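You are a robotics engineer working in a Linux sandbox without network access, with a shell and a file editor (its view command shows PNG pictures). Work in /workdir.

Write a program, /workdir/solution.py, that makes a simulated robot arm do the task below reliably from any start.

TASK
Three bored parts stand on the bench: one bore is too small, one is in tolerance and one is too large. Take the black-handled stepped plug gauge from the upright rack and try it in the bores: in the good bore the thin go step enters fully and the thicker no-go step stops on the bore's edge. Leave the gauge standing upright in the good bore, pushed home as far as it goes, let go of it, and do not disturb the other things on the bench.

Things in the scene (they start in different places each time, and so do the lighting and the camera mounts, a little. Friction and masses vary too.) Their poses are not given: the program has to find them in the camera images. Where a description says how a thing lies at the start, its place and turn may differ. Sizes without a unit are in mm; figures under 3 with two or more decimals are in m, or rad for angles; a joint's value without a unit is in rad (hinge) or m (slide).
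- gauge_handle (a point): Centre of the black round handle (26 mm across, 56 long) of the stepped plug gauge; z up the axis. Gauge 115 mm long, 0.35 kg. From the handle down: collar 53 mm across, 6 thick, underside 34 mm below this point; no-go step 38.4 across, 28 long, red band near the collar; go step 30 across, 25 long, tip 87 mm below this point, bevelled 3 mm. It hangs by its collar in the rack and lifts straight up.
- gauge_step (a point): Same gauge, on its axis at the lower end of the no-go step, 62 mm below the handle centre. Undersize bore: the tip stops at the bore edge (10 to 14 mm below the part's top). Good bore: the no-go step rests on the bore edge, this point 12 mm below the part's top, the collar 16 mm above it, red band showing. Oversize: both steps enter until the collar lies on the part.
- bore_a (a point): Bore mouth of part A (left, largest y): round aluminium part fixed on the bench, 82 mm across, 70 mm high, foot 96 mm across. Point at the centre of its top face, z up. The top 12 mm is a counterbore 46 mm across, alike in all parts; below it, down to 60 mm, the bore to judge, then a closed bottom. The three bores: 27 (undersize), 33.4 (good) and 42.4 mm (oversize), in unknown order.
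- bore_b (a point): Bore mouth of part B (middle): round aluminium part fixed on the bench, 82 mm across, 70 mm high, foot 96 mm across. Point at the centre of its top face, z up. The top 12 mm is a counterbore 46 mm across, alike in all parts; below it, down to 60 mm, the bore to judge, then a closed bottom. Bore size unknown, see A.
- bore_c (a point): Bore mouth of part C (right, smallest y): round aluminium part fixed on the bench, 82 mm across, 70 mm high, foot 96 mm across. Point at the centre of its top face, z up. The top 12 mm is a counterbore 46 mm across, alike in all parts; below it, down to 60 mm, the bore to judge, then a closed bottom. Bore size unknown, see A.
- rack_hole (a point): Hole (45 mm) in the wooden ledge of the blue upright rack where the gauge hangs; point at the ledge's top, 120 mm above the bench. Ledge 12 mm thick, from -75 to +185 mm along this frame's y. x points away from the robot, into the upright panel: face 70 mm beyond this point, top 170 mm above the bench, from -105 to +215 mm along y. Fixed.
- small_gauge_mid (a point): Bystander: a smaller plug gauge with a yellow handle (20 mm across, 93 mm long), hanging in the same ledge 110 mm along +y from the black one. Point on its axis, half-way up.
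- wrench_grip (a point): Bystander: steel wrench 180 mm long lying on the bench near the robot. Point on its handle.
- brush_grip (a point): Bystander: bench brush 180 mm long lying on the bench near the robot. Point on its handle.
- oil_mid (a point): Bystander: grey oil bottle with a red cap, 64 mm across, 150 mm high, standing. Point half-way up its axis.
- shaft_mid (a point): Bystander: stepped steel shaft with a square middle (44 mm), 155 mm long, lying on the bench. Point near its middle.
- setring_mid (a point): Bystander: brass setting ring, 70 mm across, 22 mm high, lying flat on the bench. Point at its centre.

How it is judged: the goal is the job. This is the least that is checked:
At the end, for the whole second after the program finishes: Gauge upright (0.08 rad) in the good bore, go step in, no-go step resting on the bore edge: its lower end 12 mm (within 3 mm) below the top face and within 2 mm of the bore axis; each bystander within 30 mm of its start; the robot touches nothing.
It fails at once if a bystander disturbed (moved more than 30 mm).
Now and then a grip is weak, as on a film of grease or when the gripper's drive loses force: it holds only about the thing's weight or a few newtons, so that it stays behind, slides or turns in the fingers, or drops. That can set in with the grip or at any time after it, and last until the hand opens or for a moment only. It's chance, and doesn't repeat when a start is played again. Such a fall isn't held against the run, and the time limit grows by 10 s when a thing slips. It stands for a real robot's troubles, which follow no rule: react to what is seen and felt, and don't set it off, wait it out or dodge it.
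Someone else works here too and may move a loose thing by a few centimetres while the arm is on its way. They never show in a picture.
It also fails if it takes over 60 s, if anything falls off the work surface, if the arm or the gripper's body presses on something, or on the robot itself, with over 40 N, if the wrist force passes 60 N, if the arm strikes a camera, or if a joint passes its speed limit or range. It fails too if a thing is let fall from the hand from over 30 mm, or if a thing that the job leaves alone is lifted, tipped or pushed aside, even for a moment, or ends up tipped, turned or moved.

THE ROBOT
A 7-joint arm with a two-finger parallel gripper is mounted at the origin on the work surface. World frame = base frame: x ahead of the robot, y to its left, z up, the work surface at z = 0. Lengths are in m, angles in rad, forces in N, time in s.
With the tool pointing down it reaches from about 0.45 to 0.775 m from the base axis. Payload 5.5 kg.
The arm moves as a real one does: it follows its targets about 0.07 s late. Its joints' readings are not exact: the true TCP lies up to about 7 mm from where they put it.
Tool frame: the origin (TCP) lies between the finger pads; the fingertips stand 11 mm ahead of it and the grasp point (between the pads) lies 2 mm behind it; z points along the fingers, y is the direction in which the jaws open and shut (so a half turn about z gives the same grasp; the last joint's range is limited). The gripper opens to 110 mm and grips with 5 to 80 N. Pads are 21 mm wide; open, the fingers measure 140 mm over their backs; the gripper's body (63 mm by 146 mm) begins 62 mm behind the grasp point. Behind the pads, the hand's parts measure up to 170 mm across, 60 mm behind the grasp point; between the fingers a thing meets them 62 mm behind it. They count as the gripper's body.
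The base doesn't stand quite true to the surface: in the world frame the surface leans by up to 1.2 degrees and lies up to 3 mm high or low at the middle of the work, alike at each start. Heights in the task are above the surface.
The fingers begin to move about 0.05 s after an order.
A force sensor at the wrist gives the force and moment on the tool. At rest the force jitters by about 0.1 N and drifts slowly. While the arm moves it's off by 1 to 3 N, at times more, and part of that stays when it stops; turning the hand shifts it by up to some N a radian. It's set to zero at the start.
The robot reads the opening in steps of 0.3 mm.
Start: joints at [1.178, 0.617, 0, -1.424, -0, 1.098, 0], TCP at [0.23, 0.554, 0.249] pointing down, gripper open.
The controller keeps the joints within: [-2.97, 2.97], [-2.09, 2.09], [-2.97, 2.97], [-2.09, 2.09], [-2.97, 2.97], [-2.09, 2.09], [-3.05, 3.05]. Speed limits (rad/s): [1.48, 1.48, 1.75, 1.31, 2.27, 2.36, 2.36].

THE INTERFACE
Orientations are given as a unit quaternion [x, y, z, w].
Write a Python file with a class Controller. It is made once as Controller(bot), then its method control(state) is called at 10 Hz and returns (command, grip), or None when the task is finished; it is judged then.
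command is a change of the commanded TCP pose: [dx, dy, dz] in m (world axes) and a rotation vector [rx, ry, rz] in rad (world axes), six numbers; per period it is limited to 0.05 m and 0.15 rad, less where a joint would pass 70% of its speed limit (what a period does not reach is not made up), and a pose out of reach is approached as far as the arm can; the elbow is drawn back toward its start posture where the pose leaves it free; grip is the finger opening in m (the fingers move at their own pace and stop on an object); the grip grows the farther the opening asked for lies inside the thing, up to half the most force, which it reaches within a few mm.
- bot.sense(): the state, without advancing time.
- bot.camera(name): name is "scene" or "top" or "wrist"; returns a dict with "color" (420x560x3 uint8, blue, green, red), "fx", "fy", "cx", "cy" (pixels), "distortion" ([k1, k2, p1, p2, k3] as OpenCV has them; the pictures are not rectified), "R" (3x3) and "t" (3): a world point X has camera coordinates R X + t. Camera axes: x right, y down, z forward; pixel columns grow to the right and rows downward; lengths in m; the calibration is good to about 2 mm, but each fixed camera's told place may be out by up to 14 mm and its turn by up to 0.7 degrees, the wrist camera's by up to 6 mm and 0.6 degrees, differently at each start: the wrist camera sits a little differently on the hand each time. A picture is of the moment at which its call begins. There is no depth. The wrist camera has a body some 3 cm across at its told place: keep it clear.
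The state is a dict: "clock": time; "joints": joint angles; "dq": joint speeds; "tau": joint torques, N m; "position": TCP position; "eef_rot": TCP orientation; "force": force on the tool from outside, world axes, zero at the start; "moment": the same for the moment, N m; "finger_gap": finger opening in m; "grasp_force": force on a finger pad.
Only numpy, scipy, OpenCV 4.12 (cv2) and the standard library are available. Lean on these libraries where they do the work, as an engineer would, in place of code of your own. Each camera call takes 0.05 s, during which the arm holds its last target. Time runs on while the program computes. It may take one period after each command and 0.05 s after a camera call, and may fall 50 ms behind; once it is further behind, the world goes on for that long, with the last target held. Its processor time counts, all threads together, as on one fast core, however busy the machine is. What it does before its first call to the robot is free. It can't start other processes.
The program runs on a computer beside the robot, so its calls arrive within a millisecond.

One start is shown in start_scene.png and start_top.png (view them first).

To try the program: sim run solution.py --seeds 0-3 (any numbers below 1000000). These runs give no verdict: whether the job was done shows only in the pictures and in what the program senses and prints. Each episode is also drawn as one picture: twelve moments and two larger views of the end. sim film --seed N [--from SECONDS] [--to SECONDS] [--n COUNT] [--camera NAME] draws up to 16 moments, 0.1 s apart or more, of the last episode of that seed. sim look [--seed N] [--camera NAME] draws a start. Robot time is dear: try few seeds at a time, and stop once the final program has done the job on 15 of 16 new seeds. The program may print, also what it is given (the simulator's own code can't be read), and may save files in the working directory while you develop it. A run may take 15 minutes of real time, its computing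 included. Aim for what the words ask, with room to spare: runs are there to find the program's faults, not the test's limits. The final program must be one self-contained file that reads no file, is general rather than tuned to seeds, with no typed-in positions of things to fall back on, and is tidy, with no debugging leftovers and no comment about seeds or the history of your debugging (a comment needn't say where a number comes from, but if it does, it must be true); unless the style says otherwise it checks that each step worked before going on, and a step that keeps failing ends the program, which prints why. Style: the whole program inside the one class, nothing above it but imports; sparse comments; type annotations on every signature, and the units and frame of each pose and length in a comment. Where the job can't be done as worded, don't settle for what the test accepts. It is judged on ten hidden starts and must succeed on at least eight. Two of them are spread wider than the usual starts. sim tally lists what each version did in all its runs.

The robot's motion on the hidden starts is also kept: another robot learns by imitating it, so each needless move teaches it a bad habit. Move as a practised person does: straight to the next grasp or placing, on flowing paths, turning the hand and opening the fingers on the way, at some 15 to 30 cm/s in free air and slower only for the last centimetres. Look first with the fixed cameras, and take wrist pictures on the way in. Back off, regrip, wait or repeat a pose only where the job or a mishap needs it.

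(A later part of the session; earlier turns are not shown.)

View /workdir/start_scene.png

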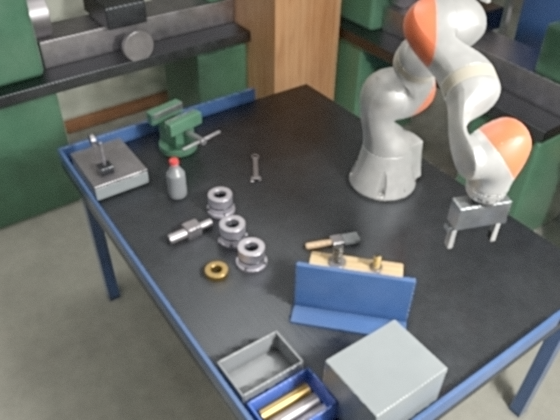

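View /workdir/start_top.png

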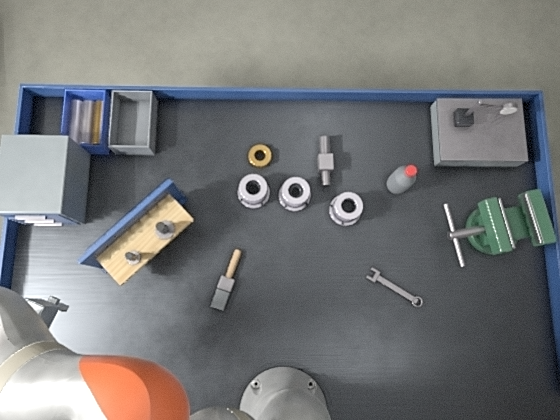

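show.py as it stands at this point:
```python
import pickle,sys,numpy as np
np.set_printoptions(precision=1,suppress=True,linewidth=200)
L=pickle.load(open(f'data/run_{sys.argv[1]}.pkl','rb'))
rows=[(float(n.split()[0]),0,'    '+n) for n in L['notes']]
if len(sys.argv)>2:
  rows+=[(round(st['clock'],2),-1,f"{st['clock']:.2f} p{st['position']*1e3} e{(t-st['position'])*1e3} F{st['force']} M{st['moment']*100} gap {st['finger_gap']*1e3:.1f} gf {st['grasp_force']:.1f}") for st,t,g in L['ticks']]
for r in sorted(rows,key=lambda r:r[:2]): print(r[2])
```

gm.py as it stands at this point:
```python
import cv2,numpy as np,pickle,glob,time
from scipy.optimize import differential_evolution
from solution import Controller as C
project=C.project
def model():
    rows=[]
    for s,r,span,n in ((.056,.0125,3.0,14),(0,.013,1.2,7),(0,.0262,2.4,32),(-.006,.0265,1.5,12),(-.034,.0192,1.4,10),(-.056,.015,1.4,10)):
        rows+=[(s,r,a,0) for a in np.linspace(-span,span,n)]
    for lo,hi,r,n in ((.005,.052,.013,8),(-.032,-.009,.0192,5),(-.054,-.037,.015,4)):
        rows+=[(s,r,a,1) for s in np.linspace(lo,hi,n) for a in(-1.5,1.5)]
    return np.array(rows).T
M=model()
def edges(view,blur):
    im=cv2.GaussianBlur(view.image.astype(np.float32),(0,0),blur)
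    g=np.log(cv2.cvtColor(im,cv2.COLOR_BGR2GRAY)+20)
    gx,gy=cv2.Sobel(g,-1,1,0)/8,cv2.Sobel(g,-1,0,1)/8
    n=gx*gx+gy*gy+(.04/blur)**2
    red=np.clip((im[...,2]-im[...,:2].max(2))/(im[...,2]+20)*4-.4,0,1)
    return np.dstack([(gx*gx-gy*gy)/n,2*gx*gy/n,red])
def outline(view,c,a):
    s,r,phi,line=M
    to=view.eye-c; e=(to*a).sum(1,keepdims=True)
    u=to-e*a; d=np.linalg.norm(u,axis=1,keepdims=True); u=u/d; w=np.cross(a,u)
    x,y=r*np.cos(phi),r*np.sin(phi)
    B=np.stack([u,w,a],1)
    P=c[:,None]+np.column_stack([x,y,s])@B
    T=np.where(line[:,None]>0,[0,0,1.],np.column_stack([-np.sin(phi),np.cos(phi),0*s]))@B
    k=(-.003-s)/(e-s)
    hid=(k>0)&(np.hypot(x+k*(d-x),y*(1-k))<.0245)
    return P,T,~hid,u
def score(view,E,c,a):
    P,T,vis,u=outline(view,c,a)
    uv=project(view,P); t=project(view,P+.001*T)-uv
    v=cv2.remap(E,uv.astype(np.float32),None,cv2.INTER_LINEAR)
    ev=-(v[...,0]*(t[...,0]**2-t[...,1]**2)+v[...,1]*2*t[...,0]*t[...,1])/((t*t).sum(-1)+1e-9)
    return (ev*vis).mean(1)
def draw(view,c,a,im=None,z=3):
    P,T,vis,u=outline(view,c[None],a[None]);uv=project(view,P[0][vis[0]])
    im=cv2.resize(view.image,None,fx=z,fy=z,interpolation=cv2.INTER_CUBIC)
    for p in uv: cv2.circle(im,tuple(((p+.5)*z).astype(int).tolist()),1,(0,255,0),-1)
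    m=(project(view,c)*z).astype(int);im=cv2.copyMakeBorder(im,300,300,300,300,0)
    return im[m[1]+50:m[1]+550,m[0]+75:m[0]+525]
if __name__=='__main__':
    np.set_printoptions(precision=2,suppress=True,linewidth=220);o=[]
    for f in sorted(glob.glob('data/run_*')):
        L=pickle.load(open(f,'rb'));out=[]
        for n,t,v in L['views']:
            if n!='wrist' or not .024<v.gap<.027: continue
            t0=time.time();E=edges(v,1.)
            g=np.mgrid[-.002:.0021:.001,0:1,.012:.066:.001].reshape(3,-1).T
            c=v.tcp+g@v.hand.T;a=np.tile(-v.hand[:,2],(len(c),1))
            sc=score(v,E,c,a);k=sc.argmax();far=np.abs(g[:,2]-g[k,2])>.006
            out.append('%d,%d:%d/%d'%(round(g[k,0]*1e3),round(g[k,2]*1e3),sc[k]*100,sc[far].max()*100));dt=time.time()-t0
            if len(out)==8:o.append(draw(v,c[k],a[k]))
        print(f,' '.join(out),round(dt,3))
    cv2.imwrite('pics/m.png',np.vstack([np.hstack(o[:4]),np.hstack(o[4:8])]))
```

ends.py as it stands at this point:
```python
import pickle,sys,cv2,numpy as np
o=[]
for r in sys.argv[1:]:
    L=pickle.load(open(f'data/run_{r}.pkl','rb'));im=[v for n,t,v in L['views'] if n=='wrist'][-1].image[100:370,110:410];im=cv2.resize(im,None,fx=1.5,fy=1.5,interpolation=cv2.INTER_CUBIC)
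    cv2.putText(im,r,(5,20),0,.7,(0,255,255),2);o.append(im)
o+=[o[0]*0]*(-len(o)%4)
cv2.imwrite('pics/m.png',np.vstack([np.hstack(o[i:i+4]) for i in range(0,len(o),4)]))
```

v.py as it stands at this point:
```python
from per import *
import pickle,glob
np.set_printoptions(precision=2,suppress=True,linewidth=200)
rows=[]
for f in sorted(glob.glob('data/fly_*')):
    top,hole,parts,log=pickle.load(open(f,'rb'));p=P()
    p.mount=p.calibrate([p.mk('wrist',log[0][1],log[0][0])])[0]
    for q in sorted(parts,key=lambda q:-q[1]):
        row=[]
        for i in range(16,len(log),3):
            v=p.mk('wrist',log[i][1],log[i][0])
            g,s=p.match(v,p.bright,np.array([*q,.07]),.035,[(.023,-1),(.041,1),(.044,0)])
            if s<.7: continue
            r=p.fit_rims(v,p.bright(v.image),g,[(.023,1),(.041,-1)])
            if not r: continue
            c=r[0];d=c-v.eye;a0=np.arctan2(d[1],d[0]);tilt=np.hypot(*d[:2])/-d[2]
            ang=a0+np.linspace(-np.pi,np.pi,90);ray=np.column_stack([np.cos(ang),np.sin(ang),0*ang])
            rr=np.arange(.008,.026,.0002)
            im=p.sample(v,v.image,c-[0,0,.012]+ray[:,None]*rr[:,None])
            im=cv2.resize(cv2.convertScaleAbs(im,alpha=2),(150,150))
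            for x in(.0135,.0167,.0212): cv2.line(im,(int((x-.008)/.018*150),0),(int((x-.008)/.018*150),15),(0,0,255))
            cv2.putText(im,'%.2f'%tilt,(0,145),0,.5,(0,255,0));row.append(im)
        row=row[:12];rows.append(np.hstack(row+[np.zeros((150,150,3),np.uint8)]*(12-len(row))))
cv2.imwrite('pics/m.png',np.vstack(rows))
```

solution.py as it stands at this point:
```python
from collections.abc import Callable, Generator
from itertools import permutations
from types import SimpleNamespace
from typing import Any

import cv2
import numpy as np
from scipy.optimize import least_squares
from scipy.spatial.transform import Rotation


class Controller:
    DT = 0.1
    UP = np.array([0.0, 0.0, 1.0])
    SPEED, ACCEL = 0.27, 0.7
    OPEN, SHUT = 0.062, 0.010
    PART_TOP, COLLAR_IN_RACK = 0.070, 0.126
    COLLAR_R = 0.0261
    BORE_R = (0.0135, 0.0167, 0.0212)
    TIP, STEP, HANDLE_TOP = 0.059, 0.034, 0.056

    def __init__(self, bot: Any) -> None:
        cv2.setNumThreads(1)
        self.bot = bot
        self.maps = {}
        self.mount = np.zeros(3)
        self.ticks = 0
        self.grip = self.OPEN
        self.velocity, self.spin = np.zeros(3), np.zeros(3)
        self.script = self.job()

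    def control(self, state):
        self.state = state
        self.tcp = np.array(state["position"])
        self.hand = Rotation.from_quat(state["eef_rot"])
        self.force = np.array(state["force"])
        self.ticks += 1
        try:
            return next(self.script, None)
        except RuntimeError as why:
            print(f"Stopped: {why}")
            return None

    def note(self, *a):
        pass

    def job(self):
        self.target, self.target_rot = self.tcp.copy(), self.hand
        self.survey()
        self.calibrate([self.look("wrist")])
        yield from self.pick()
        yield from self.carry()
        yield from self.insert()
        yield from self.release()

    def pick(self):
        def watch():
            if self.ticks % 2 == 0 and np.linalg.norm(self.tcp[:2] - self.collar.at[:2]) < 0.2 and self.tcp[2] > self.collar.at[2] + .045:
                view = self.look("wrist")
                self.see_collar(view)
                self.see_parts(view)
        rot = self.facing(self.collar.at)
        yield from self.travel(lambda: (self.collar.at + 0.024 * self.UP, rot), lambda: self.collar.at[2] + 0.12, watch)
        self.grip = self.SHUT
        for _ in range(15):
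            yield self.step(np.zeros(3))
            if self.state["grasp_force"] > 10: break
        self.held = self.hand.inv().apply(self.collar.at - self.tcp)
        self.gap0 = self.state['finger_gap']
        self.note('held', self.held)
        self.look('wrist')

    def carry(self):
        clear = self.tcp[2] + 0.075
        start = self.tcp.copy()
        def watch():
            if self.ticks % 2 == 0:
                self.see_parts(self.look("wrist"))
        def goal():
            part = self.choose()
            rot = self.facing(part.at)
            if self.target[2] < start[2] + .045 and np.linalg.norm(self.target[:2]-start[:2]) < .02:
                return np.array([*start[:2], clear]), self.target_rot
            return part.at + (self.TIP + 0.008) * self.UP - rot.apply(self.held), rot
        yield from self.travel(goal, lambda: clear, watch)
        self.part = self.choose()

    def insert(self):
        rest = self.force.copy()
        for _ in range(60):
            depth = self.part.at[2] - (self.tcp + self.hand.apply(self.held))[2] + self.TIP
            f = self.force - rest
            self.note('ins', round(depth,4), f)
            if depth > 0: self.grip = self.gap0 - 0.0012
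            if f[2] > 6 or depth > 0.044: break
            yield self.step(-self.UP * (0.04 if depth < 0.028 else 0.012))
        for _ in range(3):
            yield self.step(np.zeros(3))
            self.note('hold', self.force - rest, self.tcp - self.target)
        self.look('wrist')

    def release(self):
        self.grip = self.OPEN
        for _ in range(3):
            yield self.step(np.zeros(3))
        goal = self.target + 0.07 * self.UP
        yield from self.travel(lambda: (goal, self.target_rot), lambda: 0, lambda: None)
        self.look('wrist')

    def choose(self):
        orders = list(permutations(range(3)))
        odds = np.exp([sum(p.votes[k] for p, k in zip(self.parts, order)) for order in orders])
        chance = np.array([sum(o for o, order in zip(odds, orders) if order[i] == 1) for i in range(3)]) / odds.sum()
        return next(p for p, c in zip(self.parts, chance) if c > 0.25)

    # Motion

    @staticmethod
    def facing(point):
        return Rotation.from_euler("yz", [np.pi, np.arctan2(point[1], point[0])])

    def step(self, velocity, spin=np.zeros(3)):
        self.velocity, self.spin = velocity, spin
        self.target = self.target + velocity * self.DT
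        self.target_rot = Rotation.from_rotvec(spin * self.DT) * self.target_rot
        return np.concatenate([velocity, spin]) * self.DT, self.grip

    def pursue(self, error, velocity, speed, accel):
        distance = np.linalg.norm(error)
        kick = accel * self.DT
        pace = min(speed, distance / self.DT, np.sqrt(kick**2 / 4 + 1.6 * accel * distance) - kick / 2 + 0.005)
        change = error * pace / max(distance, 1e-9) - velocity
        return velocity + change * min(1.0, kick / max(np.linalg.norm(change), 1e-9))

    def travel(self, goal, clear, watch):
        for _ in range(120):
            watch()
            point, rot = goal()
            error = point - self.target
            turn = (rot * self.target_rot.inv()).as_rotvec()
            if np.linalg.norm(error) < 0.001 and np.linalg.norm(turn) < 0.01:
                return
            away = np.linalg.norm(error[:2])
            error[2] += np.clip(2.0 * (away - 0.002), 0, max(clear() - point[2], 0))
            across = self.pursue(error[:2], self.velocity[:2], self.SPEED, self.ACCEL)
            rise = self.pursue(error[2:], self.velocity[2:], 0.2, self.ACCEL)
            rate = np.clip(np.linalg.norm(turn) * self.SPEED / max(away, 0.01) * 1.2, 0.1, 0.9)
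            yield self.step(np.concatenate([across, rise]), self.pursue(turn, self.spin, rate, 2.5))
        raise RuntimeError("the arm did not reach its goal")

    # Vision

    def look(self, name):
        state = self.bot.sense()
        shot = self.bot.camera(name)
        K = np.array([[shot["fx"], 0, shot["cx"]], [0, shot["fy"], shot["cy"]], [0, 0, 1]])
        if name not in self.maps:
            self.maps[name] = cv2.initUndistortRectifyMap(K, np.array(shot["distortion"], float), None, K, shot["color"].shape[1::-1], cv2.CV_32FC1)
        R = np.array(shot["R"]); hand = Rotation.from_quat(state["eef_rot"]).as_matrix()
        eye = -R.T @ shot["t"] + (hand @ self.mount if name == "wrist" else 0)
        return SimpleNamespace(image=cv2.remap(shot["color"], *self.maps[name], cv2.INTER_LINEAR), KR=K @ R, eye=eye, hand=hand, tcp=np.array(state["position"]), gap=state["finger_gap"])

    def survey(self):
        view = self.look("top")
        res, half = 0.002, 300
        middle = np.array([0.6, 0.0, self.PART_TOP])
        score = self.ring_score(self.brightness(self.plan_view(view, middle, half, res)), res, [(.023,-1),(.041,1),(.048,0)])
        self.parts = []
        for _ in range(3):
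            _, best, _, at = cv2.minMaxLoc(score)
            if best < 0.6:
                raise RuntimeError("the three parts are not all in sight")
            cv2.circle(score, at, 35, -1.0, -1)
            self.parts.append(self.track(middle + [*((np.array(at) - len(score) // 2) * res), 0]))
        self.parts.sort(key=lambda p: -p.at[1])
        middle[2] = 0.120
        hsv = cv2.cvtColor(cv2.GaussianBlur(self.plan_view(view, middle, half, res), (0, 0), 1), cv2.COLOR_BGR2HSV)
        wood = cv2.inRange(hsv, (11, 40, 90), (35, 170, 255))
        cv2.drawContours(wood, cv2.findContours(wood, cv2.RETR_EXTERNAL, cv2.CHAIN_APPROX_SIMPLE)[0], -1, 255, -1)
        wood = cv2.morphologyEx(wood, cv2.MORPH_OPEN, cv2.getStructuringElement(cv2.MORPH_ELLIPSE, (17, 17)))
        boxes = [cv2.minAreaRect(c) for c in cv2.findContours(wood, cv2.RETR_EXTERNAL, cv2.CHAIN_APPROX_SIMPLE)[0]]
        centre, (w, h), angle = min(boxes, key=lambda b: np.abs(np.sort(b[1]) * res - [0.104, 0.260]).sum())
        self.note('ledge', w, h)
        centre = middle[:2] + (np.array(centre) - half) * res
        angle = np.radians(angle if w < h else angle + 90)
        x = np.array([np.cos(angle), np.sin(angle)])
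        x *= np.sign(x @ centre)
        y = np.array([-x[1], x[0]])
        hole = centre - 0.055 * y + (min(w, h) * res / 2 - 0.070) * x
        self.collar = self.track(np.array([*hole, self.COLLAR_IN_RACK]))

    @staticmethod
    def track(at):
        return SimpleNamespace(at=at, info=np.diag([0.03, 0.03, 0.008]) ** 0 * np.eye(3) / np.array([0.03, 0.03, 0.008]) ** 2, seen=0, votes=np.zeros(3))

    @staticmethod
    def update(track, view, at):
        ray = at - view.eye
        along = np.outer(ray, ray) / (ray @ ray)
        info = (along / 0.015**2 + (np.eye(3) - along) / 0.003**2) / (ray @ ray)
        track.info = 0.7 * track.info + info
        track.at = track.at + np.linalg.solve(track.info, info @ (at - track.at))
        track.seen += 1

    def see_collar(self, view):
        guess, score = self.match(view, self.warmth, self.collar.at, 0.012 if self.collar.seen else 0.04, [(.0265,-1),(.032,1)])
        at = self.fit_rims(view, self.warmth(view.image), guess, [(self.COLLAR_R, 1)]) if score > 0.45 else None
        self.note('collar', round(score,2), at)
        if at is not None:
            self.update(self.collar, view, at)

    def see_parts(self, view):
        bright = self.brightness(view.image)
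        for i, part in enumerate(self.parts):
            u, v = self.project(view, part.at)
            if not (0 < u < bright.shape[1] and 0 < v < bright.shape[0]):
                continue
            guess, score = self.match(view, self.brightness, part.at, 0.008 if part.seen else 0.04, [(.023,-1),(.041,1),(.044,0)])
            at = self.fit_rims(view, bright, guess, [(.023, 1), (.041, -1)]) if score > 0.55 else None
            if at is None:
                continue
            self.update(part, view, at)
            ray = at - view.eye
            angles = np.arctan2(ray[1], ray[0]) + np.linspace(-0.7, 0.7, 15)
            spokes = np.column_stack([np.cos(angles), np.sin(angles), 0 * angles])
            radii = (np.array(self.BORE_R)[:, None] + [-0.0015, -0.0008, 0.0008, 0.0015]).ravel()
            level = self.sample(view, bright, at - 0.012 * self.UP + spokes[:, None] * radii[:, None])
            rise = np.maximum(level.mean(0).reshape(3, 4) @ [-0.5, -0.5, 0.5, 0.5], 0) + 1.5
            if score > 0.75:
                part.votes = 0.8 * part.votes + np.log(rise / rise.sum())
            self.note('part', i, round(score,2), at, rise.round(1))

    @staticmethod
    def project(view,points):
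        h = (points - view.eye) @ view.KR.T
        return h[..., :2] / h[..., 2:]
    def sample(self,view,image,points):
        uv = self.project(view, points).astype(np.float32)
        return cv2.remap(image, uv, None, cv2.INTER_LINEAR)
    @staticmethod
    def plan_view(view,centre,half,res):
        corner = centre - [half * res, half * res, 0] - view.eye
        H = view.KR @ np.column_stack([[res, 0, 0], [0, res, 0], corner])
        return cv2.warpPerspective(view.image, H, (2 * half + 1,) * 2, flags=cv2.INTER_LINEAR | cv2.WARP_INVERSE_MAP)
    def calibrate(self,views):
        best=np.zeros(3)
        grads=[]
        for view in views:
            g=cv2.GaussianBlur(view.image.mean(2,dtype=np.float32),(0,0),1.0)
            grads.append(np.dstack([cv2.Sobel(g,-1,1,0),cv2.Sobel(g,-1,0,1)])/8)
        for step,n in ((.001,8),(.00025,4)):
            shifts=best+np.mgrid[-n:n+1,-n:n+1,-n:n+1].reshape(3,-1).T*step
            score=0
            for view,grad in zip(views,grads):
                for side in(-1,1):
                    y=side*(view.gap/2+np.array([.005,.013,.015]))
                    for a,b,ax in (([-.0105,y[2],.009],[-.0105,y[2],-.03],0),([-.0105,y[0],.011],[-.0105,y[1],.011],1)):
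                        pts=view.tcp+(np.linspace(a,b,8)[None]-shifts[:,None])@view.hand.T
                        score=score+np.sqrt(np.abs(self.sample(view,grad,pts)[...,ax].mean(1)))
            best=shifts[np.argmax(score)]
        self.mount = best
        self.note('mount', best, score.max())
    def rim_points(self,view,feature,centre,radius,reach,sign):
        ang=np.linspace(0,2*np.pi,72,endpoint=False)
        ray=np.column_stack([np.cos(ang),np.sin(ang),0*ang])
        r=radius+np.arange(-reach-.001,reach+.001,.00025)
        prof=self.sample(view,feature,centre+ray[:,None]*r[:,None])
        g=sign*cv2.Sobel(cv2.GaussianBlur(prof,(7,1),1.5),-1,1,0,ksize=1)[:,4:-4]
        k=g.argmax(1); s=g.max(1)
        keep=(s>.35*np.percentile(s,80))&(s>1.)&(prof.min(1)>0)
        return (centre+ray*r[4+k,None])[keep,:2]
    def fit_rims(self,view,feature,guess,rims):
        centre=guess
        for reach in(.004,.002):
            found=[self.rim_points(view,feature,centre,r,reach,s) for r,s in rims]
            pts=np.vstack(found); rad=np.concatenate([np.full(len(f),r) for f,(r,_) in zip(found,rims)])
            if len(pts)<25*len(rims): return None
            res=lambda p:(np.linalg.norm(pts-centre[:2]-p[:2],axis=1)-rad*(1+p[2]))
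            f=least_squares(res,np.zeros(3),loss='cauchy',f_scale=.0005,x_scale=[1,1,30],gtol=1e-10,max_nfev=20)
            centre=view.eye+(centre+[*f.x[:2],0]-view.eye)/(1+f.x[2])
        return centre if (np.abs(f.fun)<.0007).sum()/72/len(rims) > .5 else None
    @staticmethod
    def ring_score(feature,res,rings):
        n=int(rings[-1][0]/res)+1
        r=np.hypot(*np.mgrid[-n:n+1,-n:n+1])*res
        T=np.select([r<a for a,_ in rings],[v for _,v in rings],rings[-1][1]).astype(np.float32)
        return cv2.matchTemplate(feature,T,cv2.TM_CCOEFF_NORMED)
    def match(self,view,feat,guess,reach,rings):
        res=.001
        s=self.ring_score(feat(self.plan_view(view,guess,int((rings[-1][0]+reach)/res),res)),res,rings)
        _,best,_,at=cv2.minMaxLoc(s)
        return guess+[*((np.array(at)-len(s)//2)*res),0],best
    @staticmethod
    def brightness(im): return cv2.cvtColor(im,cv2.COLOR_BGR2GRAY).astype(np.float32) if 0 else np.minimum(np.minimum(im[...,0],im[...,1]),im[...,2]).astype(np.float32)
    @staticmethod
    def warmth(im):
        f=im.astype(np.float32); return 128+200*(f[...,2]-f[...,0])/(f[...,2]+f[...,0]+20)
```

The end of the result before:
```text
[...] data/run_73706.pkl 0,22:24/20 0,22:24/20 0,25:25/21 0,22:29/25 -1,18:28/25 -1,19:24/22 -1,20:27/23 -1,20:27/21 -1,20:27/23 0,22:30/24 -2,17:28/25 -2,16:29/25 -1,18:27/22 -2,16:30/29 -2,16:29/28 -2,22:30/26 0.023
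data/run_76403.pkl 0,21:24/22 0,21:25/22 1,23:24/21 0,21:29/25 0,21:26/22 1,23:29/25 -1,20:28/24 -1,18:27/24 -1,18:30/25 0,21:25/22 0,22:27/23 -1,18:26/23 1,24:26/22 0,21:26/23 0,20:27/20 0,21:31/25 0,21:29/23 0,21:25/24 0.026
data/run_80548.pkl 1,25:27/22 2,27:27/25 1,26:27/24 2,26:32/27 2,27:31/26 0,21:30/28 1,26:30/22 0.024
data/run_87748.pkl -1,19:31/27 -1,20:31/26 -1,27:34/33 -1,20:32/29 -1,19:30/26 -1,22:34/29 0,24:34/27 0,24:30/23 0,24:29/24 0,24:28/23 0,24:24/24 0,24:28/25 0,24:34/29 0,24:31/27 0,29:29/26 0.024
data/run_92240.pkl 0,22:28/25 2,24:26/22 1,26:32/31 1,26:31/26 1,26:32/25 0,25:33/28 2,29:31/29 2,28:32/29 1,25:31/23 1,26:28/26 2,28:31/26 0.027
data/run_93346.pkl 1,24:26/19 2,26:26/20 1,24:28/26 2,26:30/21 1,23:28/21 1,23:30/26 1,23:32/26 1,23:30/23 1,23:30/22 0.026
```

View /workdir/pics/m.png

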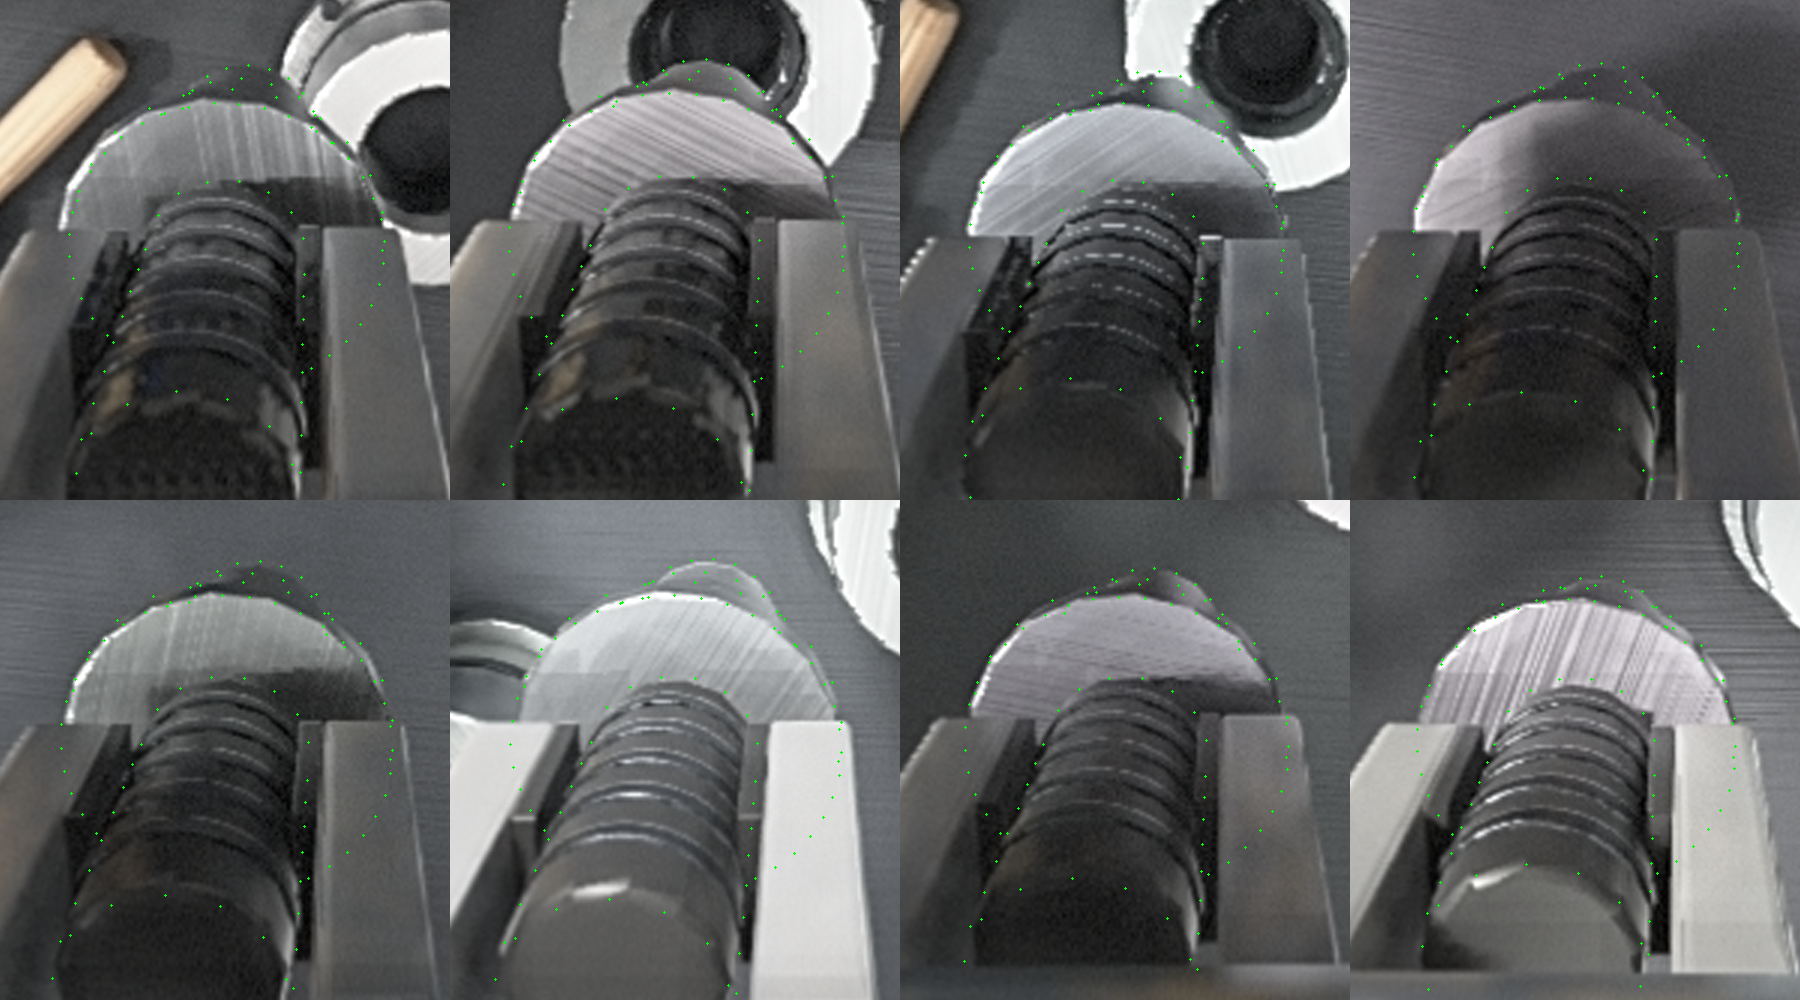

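```bash
cd /workdir; sed -i 's/if depth > 0: self.grip = self.gap0 - 0.0012/self.grip = 0.02555/' solution.py; cat > exp_tail.py <<'E'

_B2=Controller
class Controller(_B2):
    def carry(self):
        n=0
        for c,g in super().carry():
            n+=1
            yield c,(.02595 if n in (9,10,11) else .0259 if n==8 else g)
E
cat solution.py dbg_tail.py exp_tail.py > dev.py; sim run dev.py --seeds 4-5 | grep -v drawn
cat > tr.py <<'E'
import cv2,numpy as np,pickle,glob,time
from solution import Controller as C
a,s=np.meshgrid(np.linspace(-.9,.9,15),np.arange(0,.056,.0005))
H=np.stack([-.013*np.cos(a),.013*np.sin(a),-s],-1)
a,r=np.meshgrid(np.linspace(-.9,.9,15),np.arange(.0275,.013,-.00025))
S=np.concatenate([np.stack([-r*np.cos(a),r*np.sin(a),0*r],-1),H]).reshape(-1,3)
def tex(v):
    g=np.log(cv2.cvtColor(v.image,cv2.COLOR_BGR2GRAY).astype(np.float32)+20)
    d=cv2.GaussianBlur(g,(0,0),1)-cv2.GaussianBlur(g,(0,0),2.5)
    return d/np.sqrt(cv2.GaussianBlur(d*d,(0,0),4)+1e-4)
def skin(v,held):
    P=v.tcp+(held[:,None]+S)@v.hand.T
    x=cv2.remap(tex(v),C.project(v,P).astype(np.float32),None,cv2.INTER_LINEAR)
    return x/np.linalg.norm(x,axis=1,keepdims=True)
for f in sorted(glob.glob('data/run_*')):
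    L=pickle.load(open(f,'rb'));out=[];ref=None
    for n,t,v in L['views']:
        if n!='wrist' or not .024<v.gap<.027: continue
        if ref is None: ref=skin(v,np.array([[0,0,.024]]))[0];continue
        t0=time.time();d=np.arange(-.012,.04,.0005)
        sc=skin(v,np.column_stack([0*d,0*d,.024+d]))@ref;k=sc.argmax();far=np.abs(d-d[k])>.003
        out.append('%.1f:%d/%d'%(d[k]*1e3+1e-6,sc[k]*100,sc[far].max()*100));dt=time.time()-t0
    print(f[9:14],' '.join(out),round(dt,3))
E
python tr.py; for r in 76403 87748; do python show.py $r 1 | grep -E 'gap' | sed -n '30,200p' | awk '{print}' | cut -c1-120 | (head -12; echo ...; tail -n 18 | head -10); done
```

```text
seed 4: ran (11.85 s)
  peaks (forces smoothed over 0.04 s; joint_speed as a share of its limit): {'wrist_N': 8.67, 'joint_speed': 0.46}
  printed:
    data/run_76403.pkl
seed 5: ran (11.15 s)
  peaks (forces smoothed over 0.04 s; joint_speed as a share of its limit): {'wrist_N': 8.04, 'joint_speed': 0.48}
  printed:
    data/run_87748.pkl
2 run
01012 0.0:99/40 0.0:93/40 0.0:86/37 0.0:83/34 0.0:83/32 0.0:76/33 0.0:71/28 0.0:66/26 0.0:54/28 0.0:52/27 0.0:48/31 0.5:48/32 0.0:50/29 0.0:48/30 0.0:45/30 0.0:41/32 0.033
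04334 0.0:98/34 0.0:91/40 0.0:89/36 0.0:85/37 0.0:77/30 0.0:75/26 0.0:77/26 0.0:78/25 0.0:73/34 0.03
09652 0.0:98/41 0.0:93/44 0.0:90/41 0.0:85/43 0.0:79/37 0.0:73/37 0.0:70/36 0.0:71/37 0.0:69/36 -0.5:65/38 0.021
11430 0.0:98/39 0.0:94/39 0.0:89/46 0.0:85/41 0.0:80/37 0.0:80/35 0.0:79/36 0.0:71/37 0.0:71/37 0.0:69/40 0.0:69/37 0.0:72/38 0.0:68/40 0.0:64/39 0.0:63/45 0.028
15350 0.0:97/36 0.0:90/42 0.0:89/37 0.0:87/40 0.0:77/33 0.031
68403 0.0:99/42 0.0:94/43 0.0:85/49 0.0:84/43 0.0:82/39 0.0:78/33 0.0:72/31 0.0:69/34 0.0:65/31 0.0:68/31 0.0:68/31 0.0:67/31 0.0:61/32 0.0:59/32 0.0:58/29 0.0:58/31 0.0:57/33 0.0:51/36 0.019
73706 0.0:98/32 0.0:95/33 0.0:93/33 0.0:93/32 0.0:91/32 0.0:86/27 0.0:81/22 0.0:74/20 0.0:63/18 0.0:58/12 0.0:55/15 0.0:53/16 -0.5:52/19 -0.5:49/16 -0.5:41/18 0.02
76403 0.0:99/34 0.0:96/34 0.0:92/42 0.0:92/36 0.0:86/33 19.0:23/22 -6.0:7/7 0.025
80548 0.0:92/25 0.0:90/24 0.0:80/27 0.0:80/25 0.0:76/21 0.5:61/19 0.027
87748 0.0:99/29 0.0:94/37 0.0:93/34 0.0:88/31 6.0:68/27 -12.0:5/5 -10.5:7/6 0.026
92240 0.0:97/34 0.5:78/36 0.5:75/33 0.5:69/30 1.0:64/25 1.5:65/27 1.5:65/32 2.0:61/26 3.5:57/23 1.0:56/27 0.025
93346 0.0:93/28 0.0:86/30 0.0:86/27 0.0:82/28 0.0:76/22 0.0:72/21 0.0:72/21 0.0:72/20 0.028
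3.40 p[603.9 246.8 159.6] e[ 0.3  0.1 29.6] F[ 1.1  0.9 -4.7] M[ 0.  -0.8  0.2] gap 25.5 gf 40.0
3.55 p[603.9 246.8 176. ] e[ 0.3  0.1 30. ] F[-0.2  0.3 -6.8] M[-0.3  3.3  0.6] gap 25.5 gf 40.0
3.65 p[604.2 246.9 194.4] e[ 1.6 -6.8 22.9] F[-0.6  1.7 -5.5] M[ 1.4 -3.4  0.9] gap 25.5 gf 40.0
3.80 p[604.6 244.6 209.9] e[  4.3 -18.2  13.2] F[-0.5  1.6 -5.3] M[12.1  5.6  0.8] gap 25.5 gf 40.0
3.90 p[606.8 235.6 218.9] e[  3.2 -29.6   4.2] F[-1.5  1.5 -4.3] M[12.5 -0.2  0.8] gap 25.5 gf 40.0
4.05 p[609.2 219.4 223. ] e[ -0.3 -40.3   0.1] F[-1.1  4.5 -5.8] M[32.6  1.6  1.8] gap 25.5 gf 40.0
4.15 p[609.5 197.2 222.9] e[ -1.8 -45.1   0.2] F[-0.8 -0.1 -4.2] M[11.2 -3.6 -0.2] gap 25.8 gf 5.0
4.30 p[608.5 169.6 223. ] e[ -1.8 -44.5   0.2] F[ 0.8  4.7 -5.5] M[35.7  0.1  0.7] gap 26.1 gf 1.0
4.40 p[607.6 143.3 223.1] e[ -1.9 -45.2   0.1] F[-0.2  0.1 -0.3] M[ 1.9 -1.6  1. ] gap 26.1 gf 0.2
4.55 p[606.4 115.6 223.1] e[ -1.9 -44.4  -0. ] F[ 0.1  6.1 -2.2] M[26.  -1.2  1.2] gap 26.1 gf 0.0
4.65 p[605.5  89.4 223.1] e[ -2.  -45.2   0. ] F[ 2.4  0.5 -0.6] M[ 2.2 -2.3  0.3] gap 17.8 gf 0.0
4.80 p[604.3  61.7 223.1] e[ -1.9 -44.4  -0. ] F[1.3 3.8 2. ] M[25.9 -1.4  1.3] gap 10.4 gf 0.0
...
8.75 p[ 642.8 -309.6  118.4] e[-0.  0. -2.] F[ 0.4  1.1 -0.3] M[ 2.  -1.4  0.5] gap 25.5 gf 0.0
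8.85 p[ 642.8 -309.6  117.2] e[-0. -0. -2.] F[ 0.2  1.1 -0. ] M[ 1.5 -1.8  1. ] gap 25.5 gf 0.0
8.95 p[ 642.8 -309.6  116. ] e[ 0.  0. -2.] F[0.7 1.1 0.2] M[ 0.7 -1.9  0.7] gap 25.5 gf 0.0
9.05 p[ 642.8 -309.6  114.8] e[-0.  0. -2.] F[-0.1  1.1  0.4] M[ 1.9 -1.4  1.3] gap 25.5 gf 0.0
9.15 p[ 642.8 -309.6  113.6] e[ 0.  0. -2.] F[0.5 1.  0.6] M[ 1.8 -1.8  0.9] gap 25.5 gf 0.0
9.25 p[ 642.8 -309.6  112.4] e[-0.   0.  -0.8] F[0.6 0.8 0.1] M[ 1.7 -1.7  0.8] gap 25.5 gf 0.0
9.35 p[ 642.7 -309.6  111.6] e[ 0. -0. -0.] F[0.1 1.  0.1] M[ 1.7 -1.7  1.1] gap 25.5 gf 0.0
9.45 p[ 642.8 -309.6  111.6] e[ 0. -0.  0.] F[0.3 0.9 0.2] M[ 1.2 -1.4  1.3] gap 25.5 gf 0.0
9.55 p[ 642.8 -309.6  111.6] e[0. 0. 0.] F[0.4 0.9 0.3] M[ 2.1 -1.4  1.3] gap 25.5 gf 0.0
9.70 p[ 642.8 -309.6  111.6] e[-0.  0.  0.] F[0.2 1.  0.3] M[ 1.8 -1.3  1.1] gap 34.7 gf 0.0
3.30 p[627.  233.8 150.8] e[ 0.3  0.1 18.8] F[-0.1 -0.3 -4.4] M[-3.8 -1.2  0.4] gap 25.5 gf 40.0
3.45 p[626.9 233.8 160.2] e[ 0.4  0.1 29.4] F[-1.3 -0.9 -6.9] M[-2.5  0.5  0.7] gap 25.5 gf 40.0
3.55 p[627.  233.8 175.9] e[ 0.3  0.1 30.5] F[ 1.  -1.4 -5.4] M[-2.4 -3.9  0.8] gap 25.5 gf 40.0
3.70 p[627.  233.8 195.4] e[-1.3 -6.8 22.3] F[ 0.7  0.7 -7.5] M[-3.4  1.3  0.7] gap 25.5 gf 40.0
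3.80 p[626.7 231.5 209.8] e[ -3.9 -18.2  13.8] F[ 1.3  0.6 -4.1] M[10.6 -7.4  0.6] gap 25.5 gf 40.0
3.95 p[624.6 222.3 219.6] e[ -6.3 -29.5   3.9] F[ 0.3  2.7 -4.7] M[20.4 -4.9  0.5] gap 25.5 gf 40.0
4.05 p[621.2 206.7 223.2] e[-13.1 -38.6   0.3] F[ 2.6  0.3 -1.8] M[ 9.6 -9.5  1.2] gap 25.5 gf 40.0
4.20 p[614.6 184.1 223.3] e[-16.8 -41.    0.2] F[ 1.7  4.1 -3.6] M[ 37.4 -17.5   1.2] gap 25.8 gf 4.6
4.30 p[604.8 159.9 223.4] e[-17.4 -41.7   0.2] F[-0.6 -0.4 -0.2] M[-6.6 -6.   1.1] gap 26.1 gf 1.0
4.45 p[594.2 134.3 223.6] e[-17.1 -41.   -0. ] F[2.7 5.3 1.3] M[ 20.9 -11.9   3. ] gap 26.1 gf 0.0
4.55 p[584.2 110.  223.5] e[-17.5 -41.7  -0. ] F[-1.4 -1.1  0.4] M[-3.3 -5.4  0.8] gap 26.1 gf 0.0
4.70 p[573.5  84.4 223.6] e[-17.1 -41.   -0.1] F[ 2.2  3.6 -0.3] M[ 19.6 -12.5   2.4] gap 17.8 gf 0.0
...
[-0. -0. -2.] F[ 1.3 -0.2 -0.1] M[-3.4 -5.7  3. ] gap 25.5 gf 0.0
8.15 p[ 481.3 -155.   116.2] e[-0.  0. -2.] F[ 0.8 -0.6  0.1] M[-2.8 -4.8  2.2] gap 25.5 gf 0.0
8.25 p[ 481.3 -155.   115. ] e[-0.  0. -2.] F[0.9 0.1 0.1] M[-3.3 -4.7  1.8] gap 25.5 gf 0.0
8.35 p[ 481.3 -155.   113.8] e[-0.  0. -2.] F[ 1.  -0.2  0.1] M[-3.  -5.8  2.4] gap 25.5 gf 0.0
8.45 p[ 481.3 -155.   112.6] e[-0.  0. -2.] F[ 1.1 -0.2 -0.1] M[-4.1 -6.2  3. ] gap 25.5 gf 0.0
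8.55 p[ 481.3 -155.   111.4] e[-0.   0.  -0.8] F[1.1 0.1 0. ] M[-3.5 -7.   2.5] gap 25.5 gf 0.0
8.65 p[ 481.3 -155.   110.6] e[ 0. -0. -0.] F[ 1.  -0.2 -0.1] M[-3.8 -5.9  2.7] gap 25.5 gf 0.0
8.75 p[ 481.3 -155.   110.6] e[ 0. -0.  0.] F[ 1.1 -0.4  0.1] M[-3.4 -5.8  2.8] gap 25.5 gf 0.0
8.85 p[ 481.3 -155.   110.6] e[-0.  0.  0.] F[ 0.9 -0.5  0.2] M[-3.5 -6.7  2.9] gap 25.5 gf 0.0
9.00 p[ 481.3 -155.   110.6] e[-0.  0. -0.] F[ 1.  -0.4  0. ] M[-3.5 -5.6  2.3] gap 34.7 gf 0.0
```

```bash
cd /workdir; cat > lie.py <<'E'
from gm import *
np.set_printoptions(precision=3,suppress=True,linewidth=220)
def axis(yaw,pitch): return np.column_stack([np.cos(pitch)*np.cos(yaw),np.cos(pitch)*np.sin(yaw),np.sin(pitch)])
o=[]
for r in ('15350','80548','76403','87748'):
  V=[v for n,t,v in pickle.load(open(f'data/run_{r}.pkl','rb'))['views'] if n=='wrist']
  for v in (V[-1:] if r in('15350','80548') else V[-13:-7]):
    t0=time.time();E=edges(v,1.3)
    n,lab,st,cen=cv2.connectedComponentsWithStats((E[:350,:,2]>.4).astype(np.uint8))
    print(r,st[1:,4],cen[1:].round().tolist())
    if n<2: continue
    k=1+st[1:,4].argmax();ray=np.linalg.solve(v.KR,[*cen[k],1]);band=v.eye+ray*(.036-v.eye[2])/ray[2]
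    def pose(p):
        a=axis(p[2],p[4]);return np.column_stack([band[0]+p[0],band[1]+p[1],p[3]])+.011*a,a
    f=differential_evolution(lambda p:-score(v,E,*pose(p)),[(-.012,.012)]*2+[(-np.pi,np.pi),(.02,.028),(.2,.25)],vectorized=True,updating='deferred',popsize=30,maxiter=40,polish=False,seed=0,tol=0)
    c,a=pose(f.x[:,None]);print(f.x,f.fun,time.time()-t0);o.append(draw(v,c[0],a[0],z=4))
o+=[o[0]*0]*(-len(o)%4)
cv2.imwrite('pics/m.png',np.vstack([np.hstack(o[i:i+4]) for i in range(0,len(o),4)]))
E
python lie.py
cat > topv.py <<'E'
import pickle,glob,numpy as np,cv2,re
from solution import Controller as C
np.set_printoptions(precision=1,suppress=True,linewidth=220)
for f in sorted(glob.glob('data/run_*')):
    L=pickle.load(open(f,'rb'));c=C(None);v=L['views'][0][2];c.look=lambda n:v;c.survey()
    tr=np.zeros((3,3))
    for n in L['notes']:
        m=re.match(r'\S+ part (\d) (\S+) \[.*\] \[(.*)\]',n)
        if m and float(m[2])>.75: x=np.array(m[3].split(),float);tr[int(m[1])]+=np.log(x/x.sum())
    b=c.brightness(v.image);out=[]
    for p,t in zip(c.parts,tr):
        at=c.fit_rims(v,b,p.at,[(.023,1),(.041,-1)]);at=p.at if at is None else at
        ray=at-v.eye;ang=np.arctan2(ray[1],ray[0])+np.linspace(-1.2,1.2,15);sp=np.column_stack([np.cos(ang),np.sin(ang),0*ang])
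        l=c.sample(v,b,at-.012*c.UP+sp[:,None]*np.array([.006,.01,.0125,.015,.0175,.02])[:,None]).mean(0)
        out.append(f"{'UGO'[t.argmax()] if t.any() else '?'} {l}")
    print(f[9:14],*out)
E
python topv.py
```

View /workdir/pics/m.png

```text
15350 [468] [[97.0, 224.0]]
[-0.     0.002  2.708  0.028  0.218] -0.3473335438523751 0.2217106819152832
80548 [11] [[432.0, 319.0]]
[0.012 0.008 0.594 0.026 0.216] -0.5399058362170938 0.2330336570739746
76403 [] []
76403 [] []
76403 [447] [[186.0, 191.0]]
[-0.002 -0.004 -1.605  0.028  0.243] -0.33292577003640816 0.22606253623962402
76403 [461] [[139.0, 213.0]]
[-0.006 -0.002 -1.789  0.028  0.201] -0.3331029968243178 0.20716023445129395
76403 [177  25] [[83.0, 233.0], [76.0, 251.0]]
[-0.012 -0.004 -2.011  0.028  0.222] -0.38702837570546456 0.2083892822265625
76403 [144] [[42.0, 262.0]]
[-0.012 -0.006 -2.019  0.028  0.247] -0.4033938287795732 0.13851308822631836
87748 [1] [[532.0, 93.0]]
[-0.003 -0.008  2.262  0.02   0.224] -0.2465860144263455 0.14185404777526855
87748 [] []
87748 [] []
87748 [] []
87748 [550] [[250.0, 186.0]]
[-0.004 -0.003 -2.216  0.027  0.2  ] -0.4247359422074513 0.21259522438049316
87748 [562] [[208.0, 178.0]]
[-0.002  0.002 -2.141  0.028  0.209] -0.3435314481813832 0.21411609649658203
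01012 O [48.5 45.2 38.7 29.7 19.1 34.3] U [24.4 34.7 53.7 69.1 58.1 56. ] G [43.9 34.4 31.2 48.5 63.2 64.6]
04334 G [26.7 23.6 26.4 30.9 27.6 25.8] O [37.1 37.  30.5 23.8 20.5 26.6] ? [24.1 24.1 43.  62.6 61.9 50.9]
09652 G [35.  33.3 40.4 55.2 52.4 55.7] ? [27.2 36.4 52.1 71.8 72.6 53.5] ? [42.9 40.8 35.7 26.7 17.8 18.2]
11430 U [51.5 61.  72.4 72.6 62.3 66.2] G [54.5 54.5 54.9 55.6 56.3 53.7] ? [60.6 58.3 53.4 46.1 40.2 40.9]
15350 O [57.6 54.5 50.6 41.3 34.6 43.8] G [50.3 42.8 42.5 50.5 54.1 60.9] ? [33.7 48.2 68.5 80.  69.3 57.9]
68403 U [23.9 30.4 46.9 58.7 52.3 49.8] O [38.5 37.6 31.8 27.5 30.5 44.9] G [23.9 21.1 26.6 40.  55.7 59.2]
73706 U [34.1 45.8 55.4 57.  44.2 52.2] O [56.2 56.1 49.8 38.9 29.  39.8] G [40.6 33.5 31.9 37.7 41.9 46. ]
76403 O [33.  30.9 30.3 23.  25.9 36.2] U [24.2 23.6 37.5 59.3 62.3 52.6] G [25.9 24.5 22.3 31.8 45.3 49.6]
80548 O [42.  42.9 38.6 29.9 26.8 39.3] ? [20.6 35.7 54.6 63.9 54.9 43.6] ? [24.2 24.8 27.2 41.3 52.4 50.3]
87748 O [33.4 29.3 25.9 27.3 27.  38.8] G [31.8 31.1 37.9 37.8 34.  38.4] ? [19.1 20.1 49.1 78.4 72.3 50.7]
92240 G [25.7 21.5 28.8 37.7 35.2 33.4] U [17.1 18.7 33.7 44.6 44.1 44.8] ? [36.7 32.5 28.6 21.5 15.7 19.7]
93346 U [20.3 19.6 31.6 44.6 40.6 41. ] G [25.9 19.9 23.8 32.3 41.6 40.6] ? [34.3 30.2 24.2 19.7 14.5 18.6]
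```

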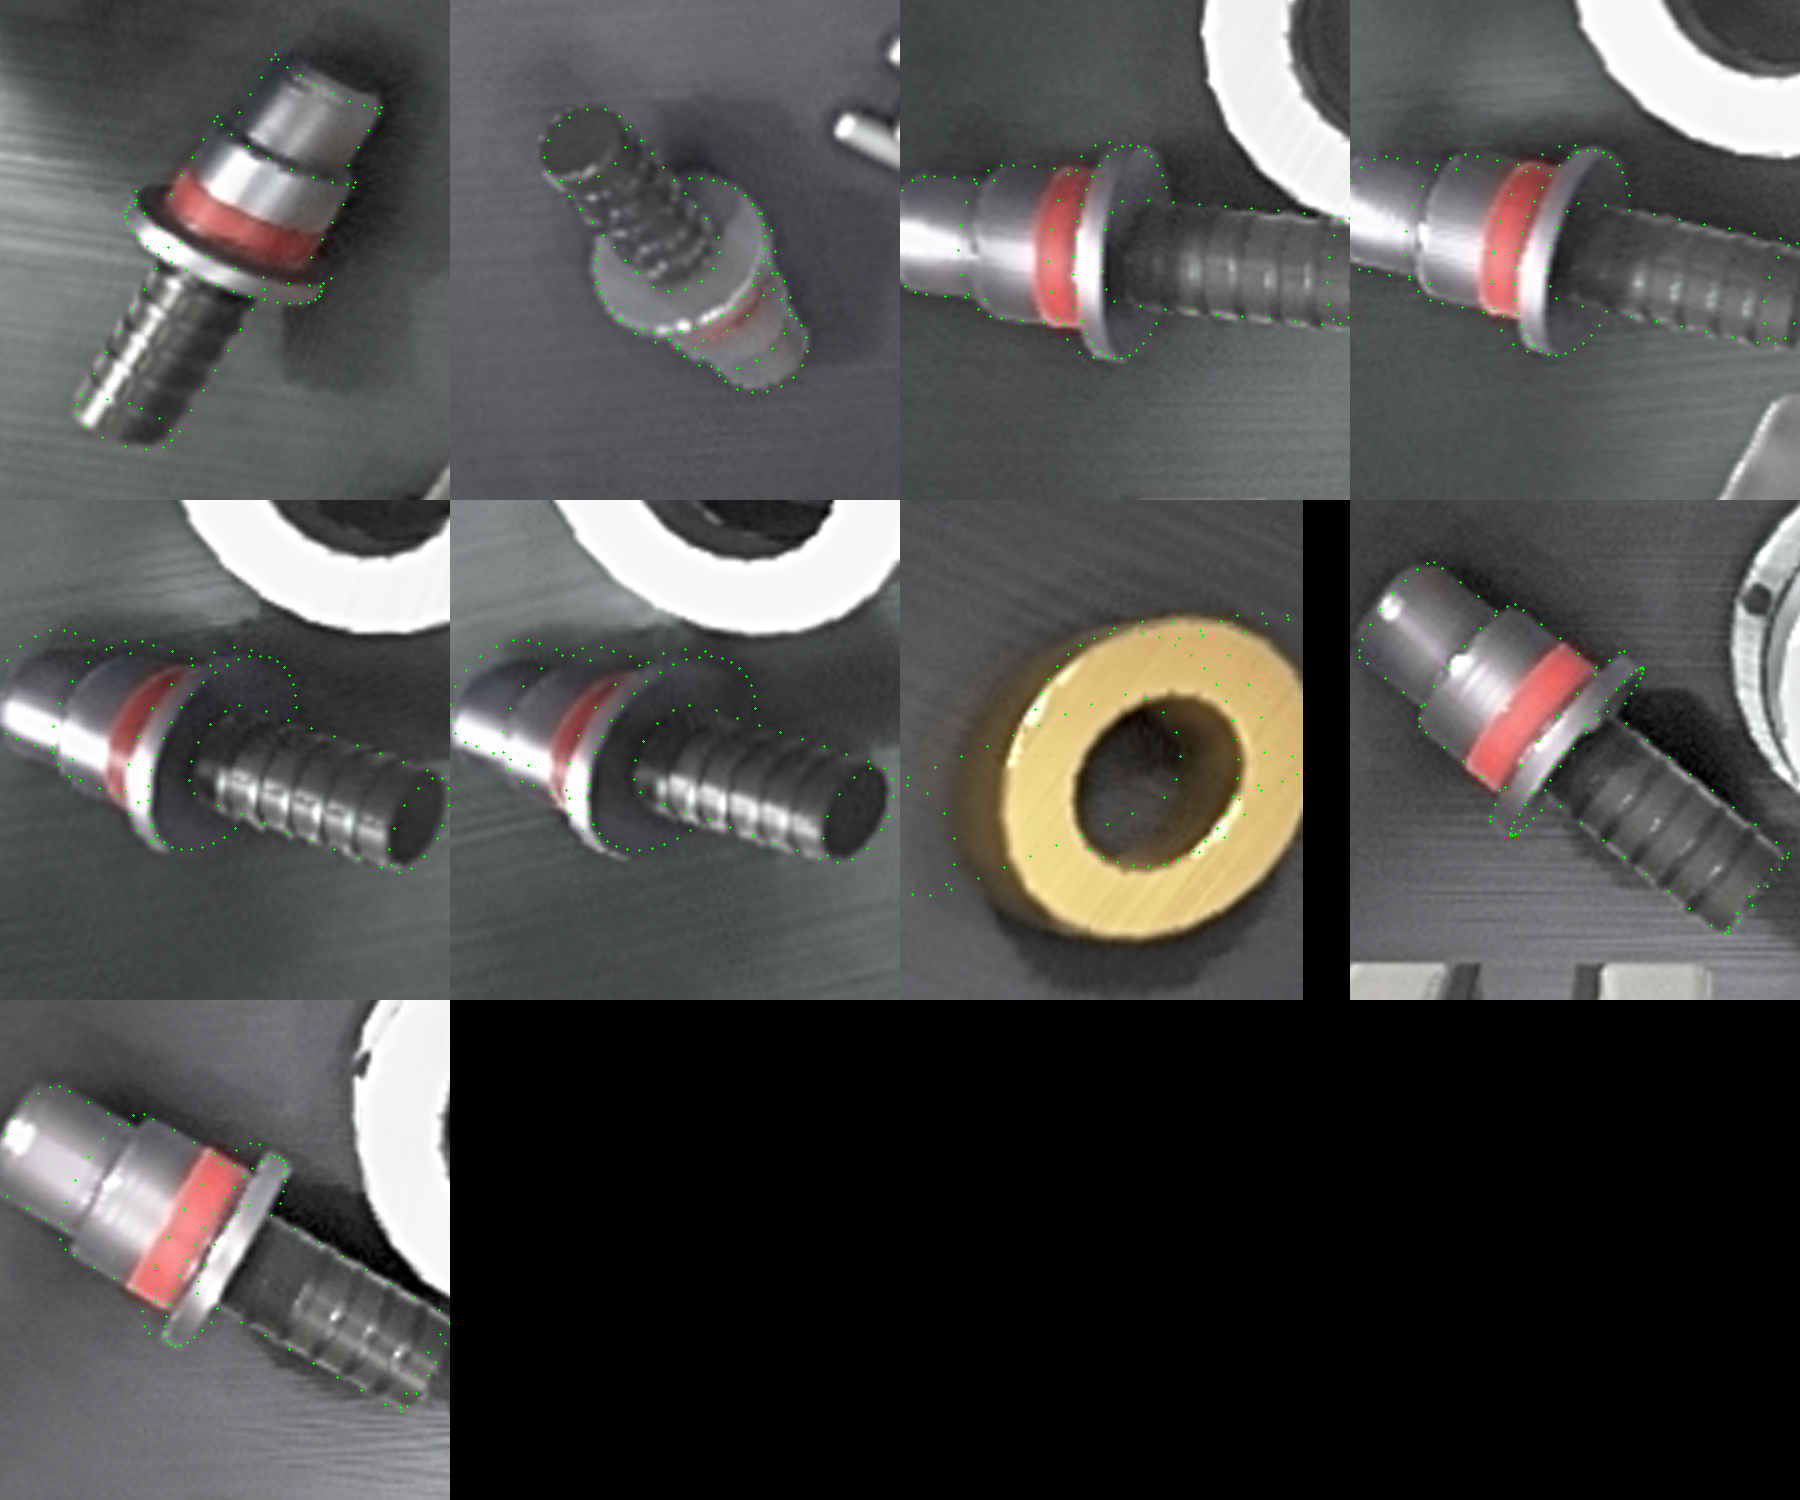

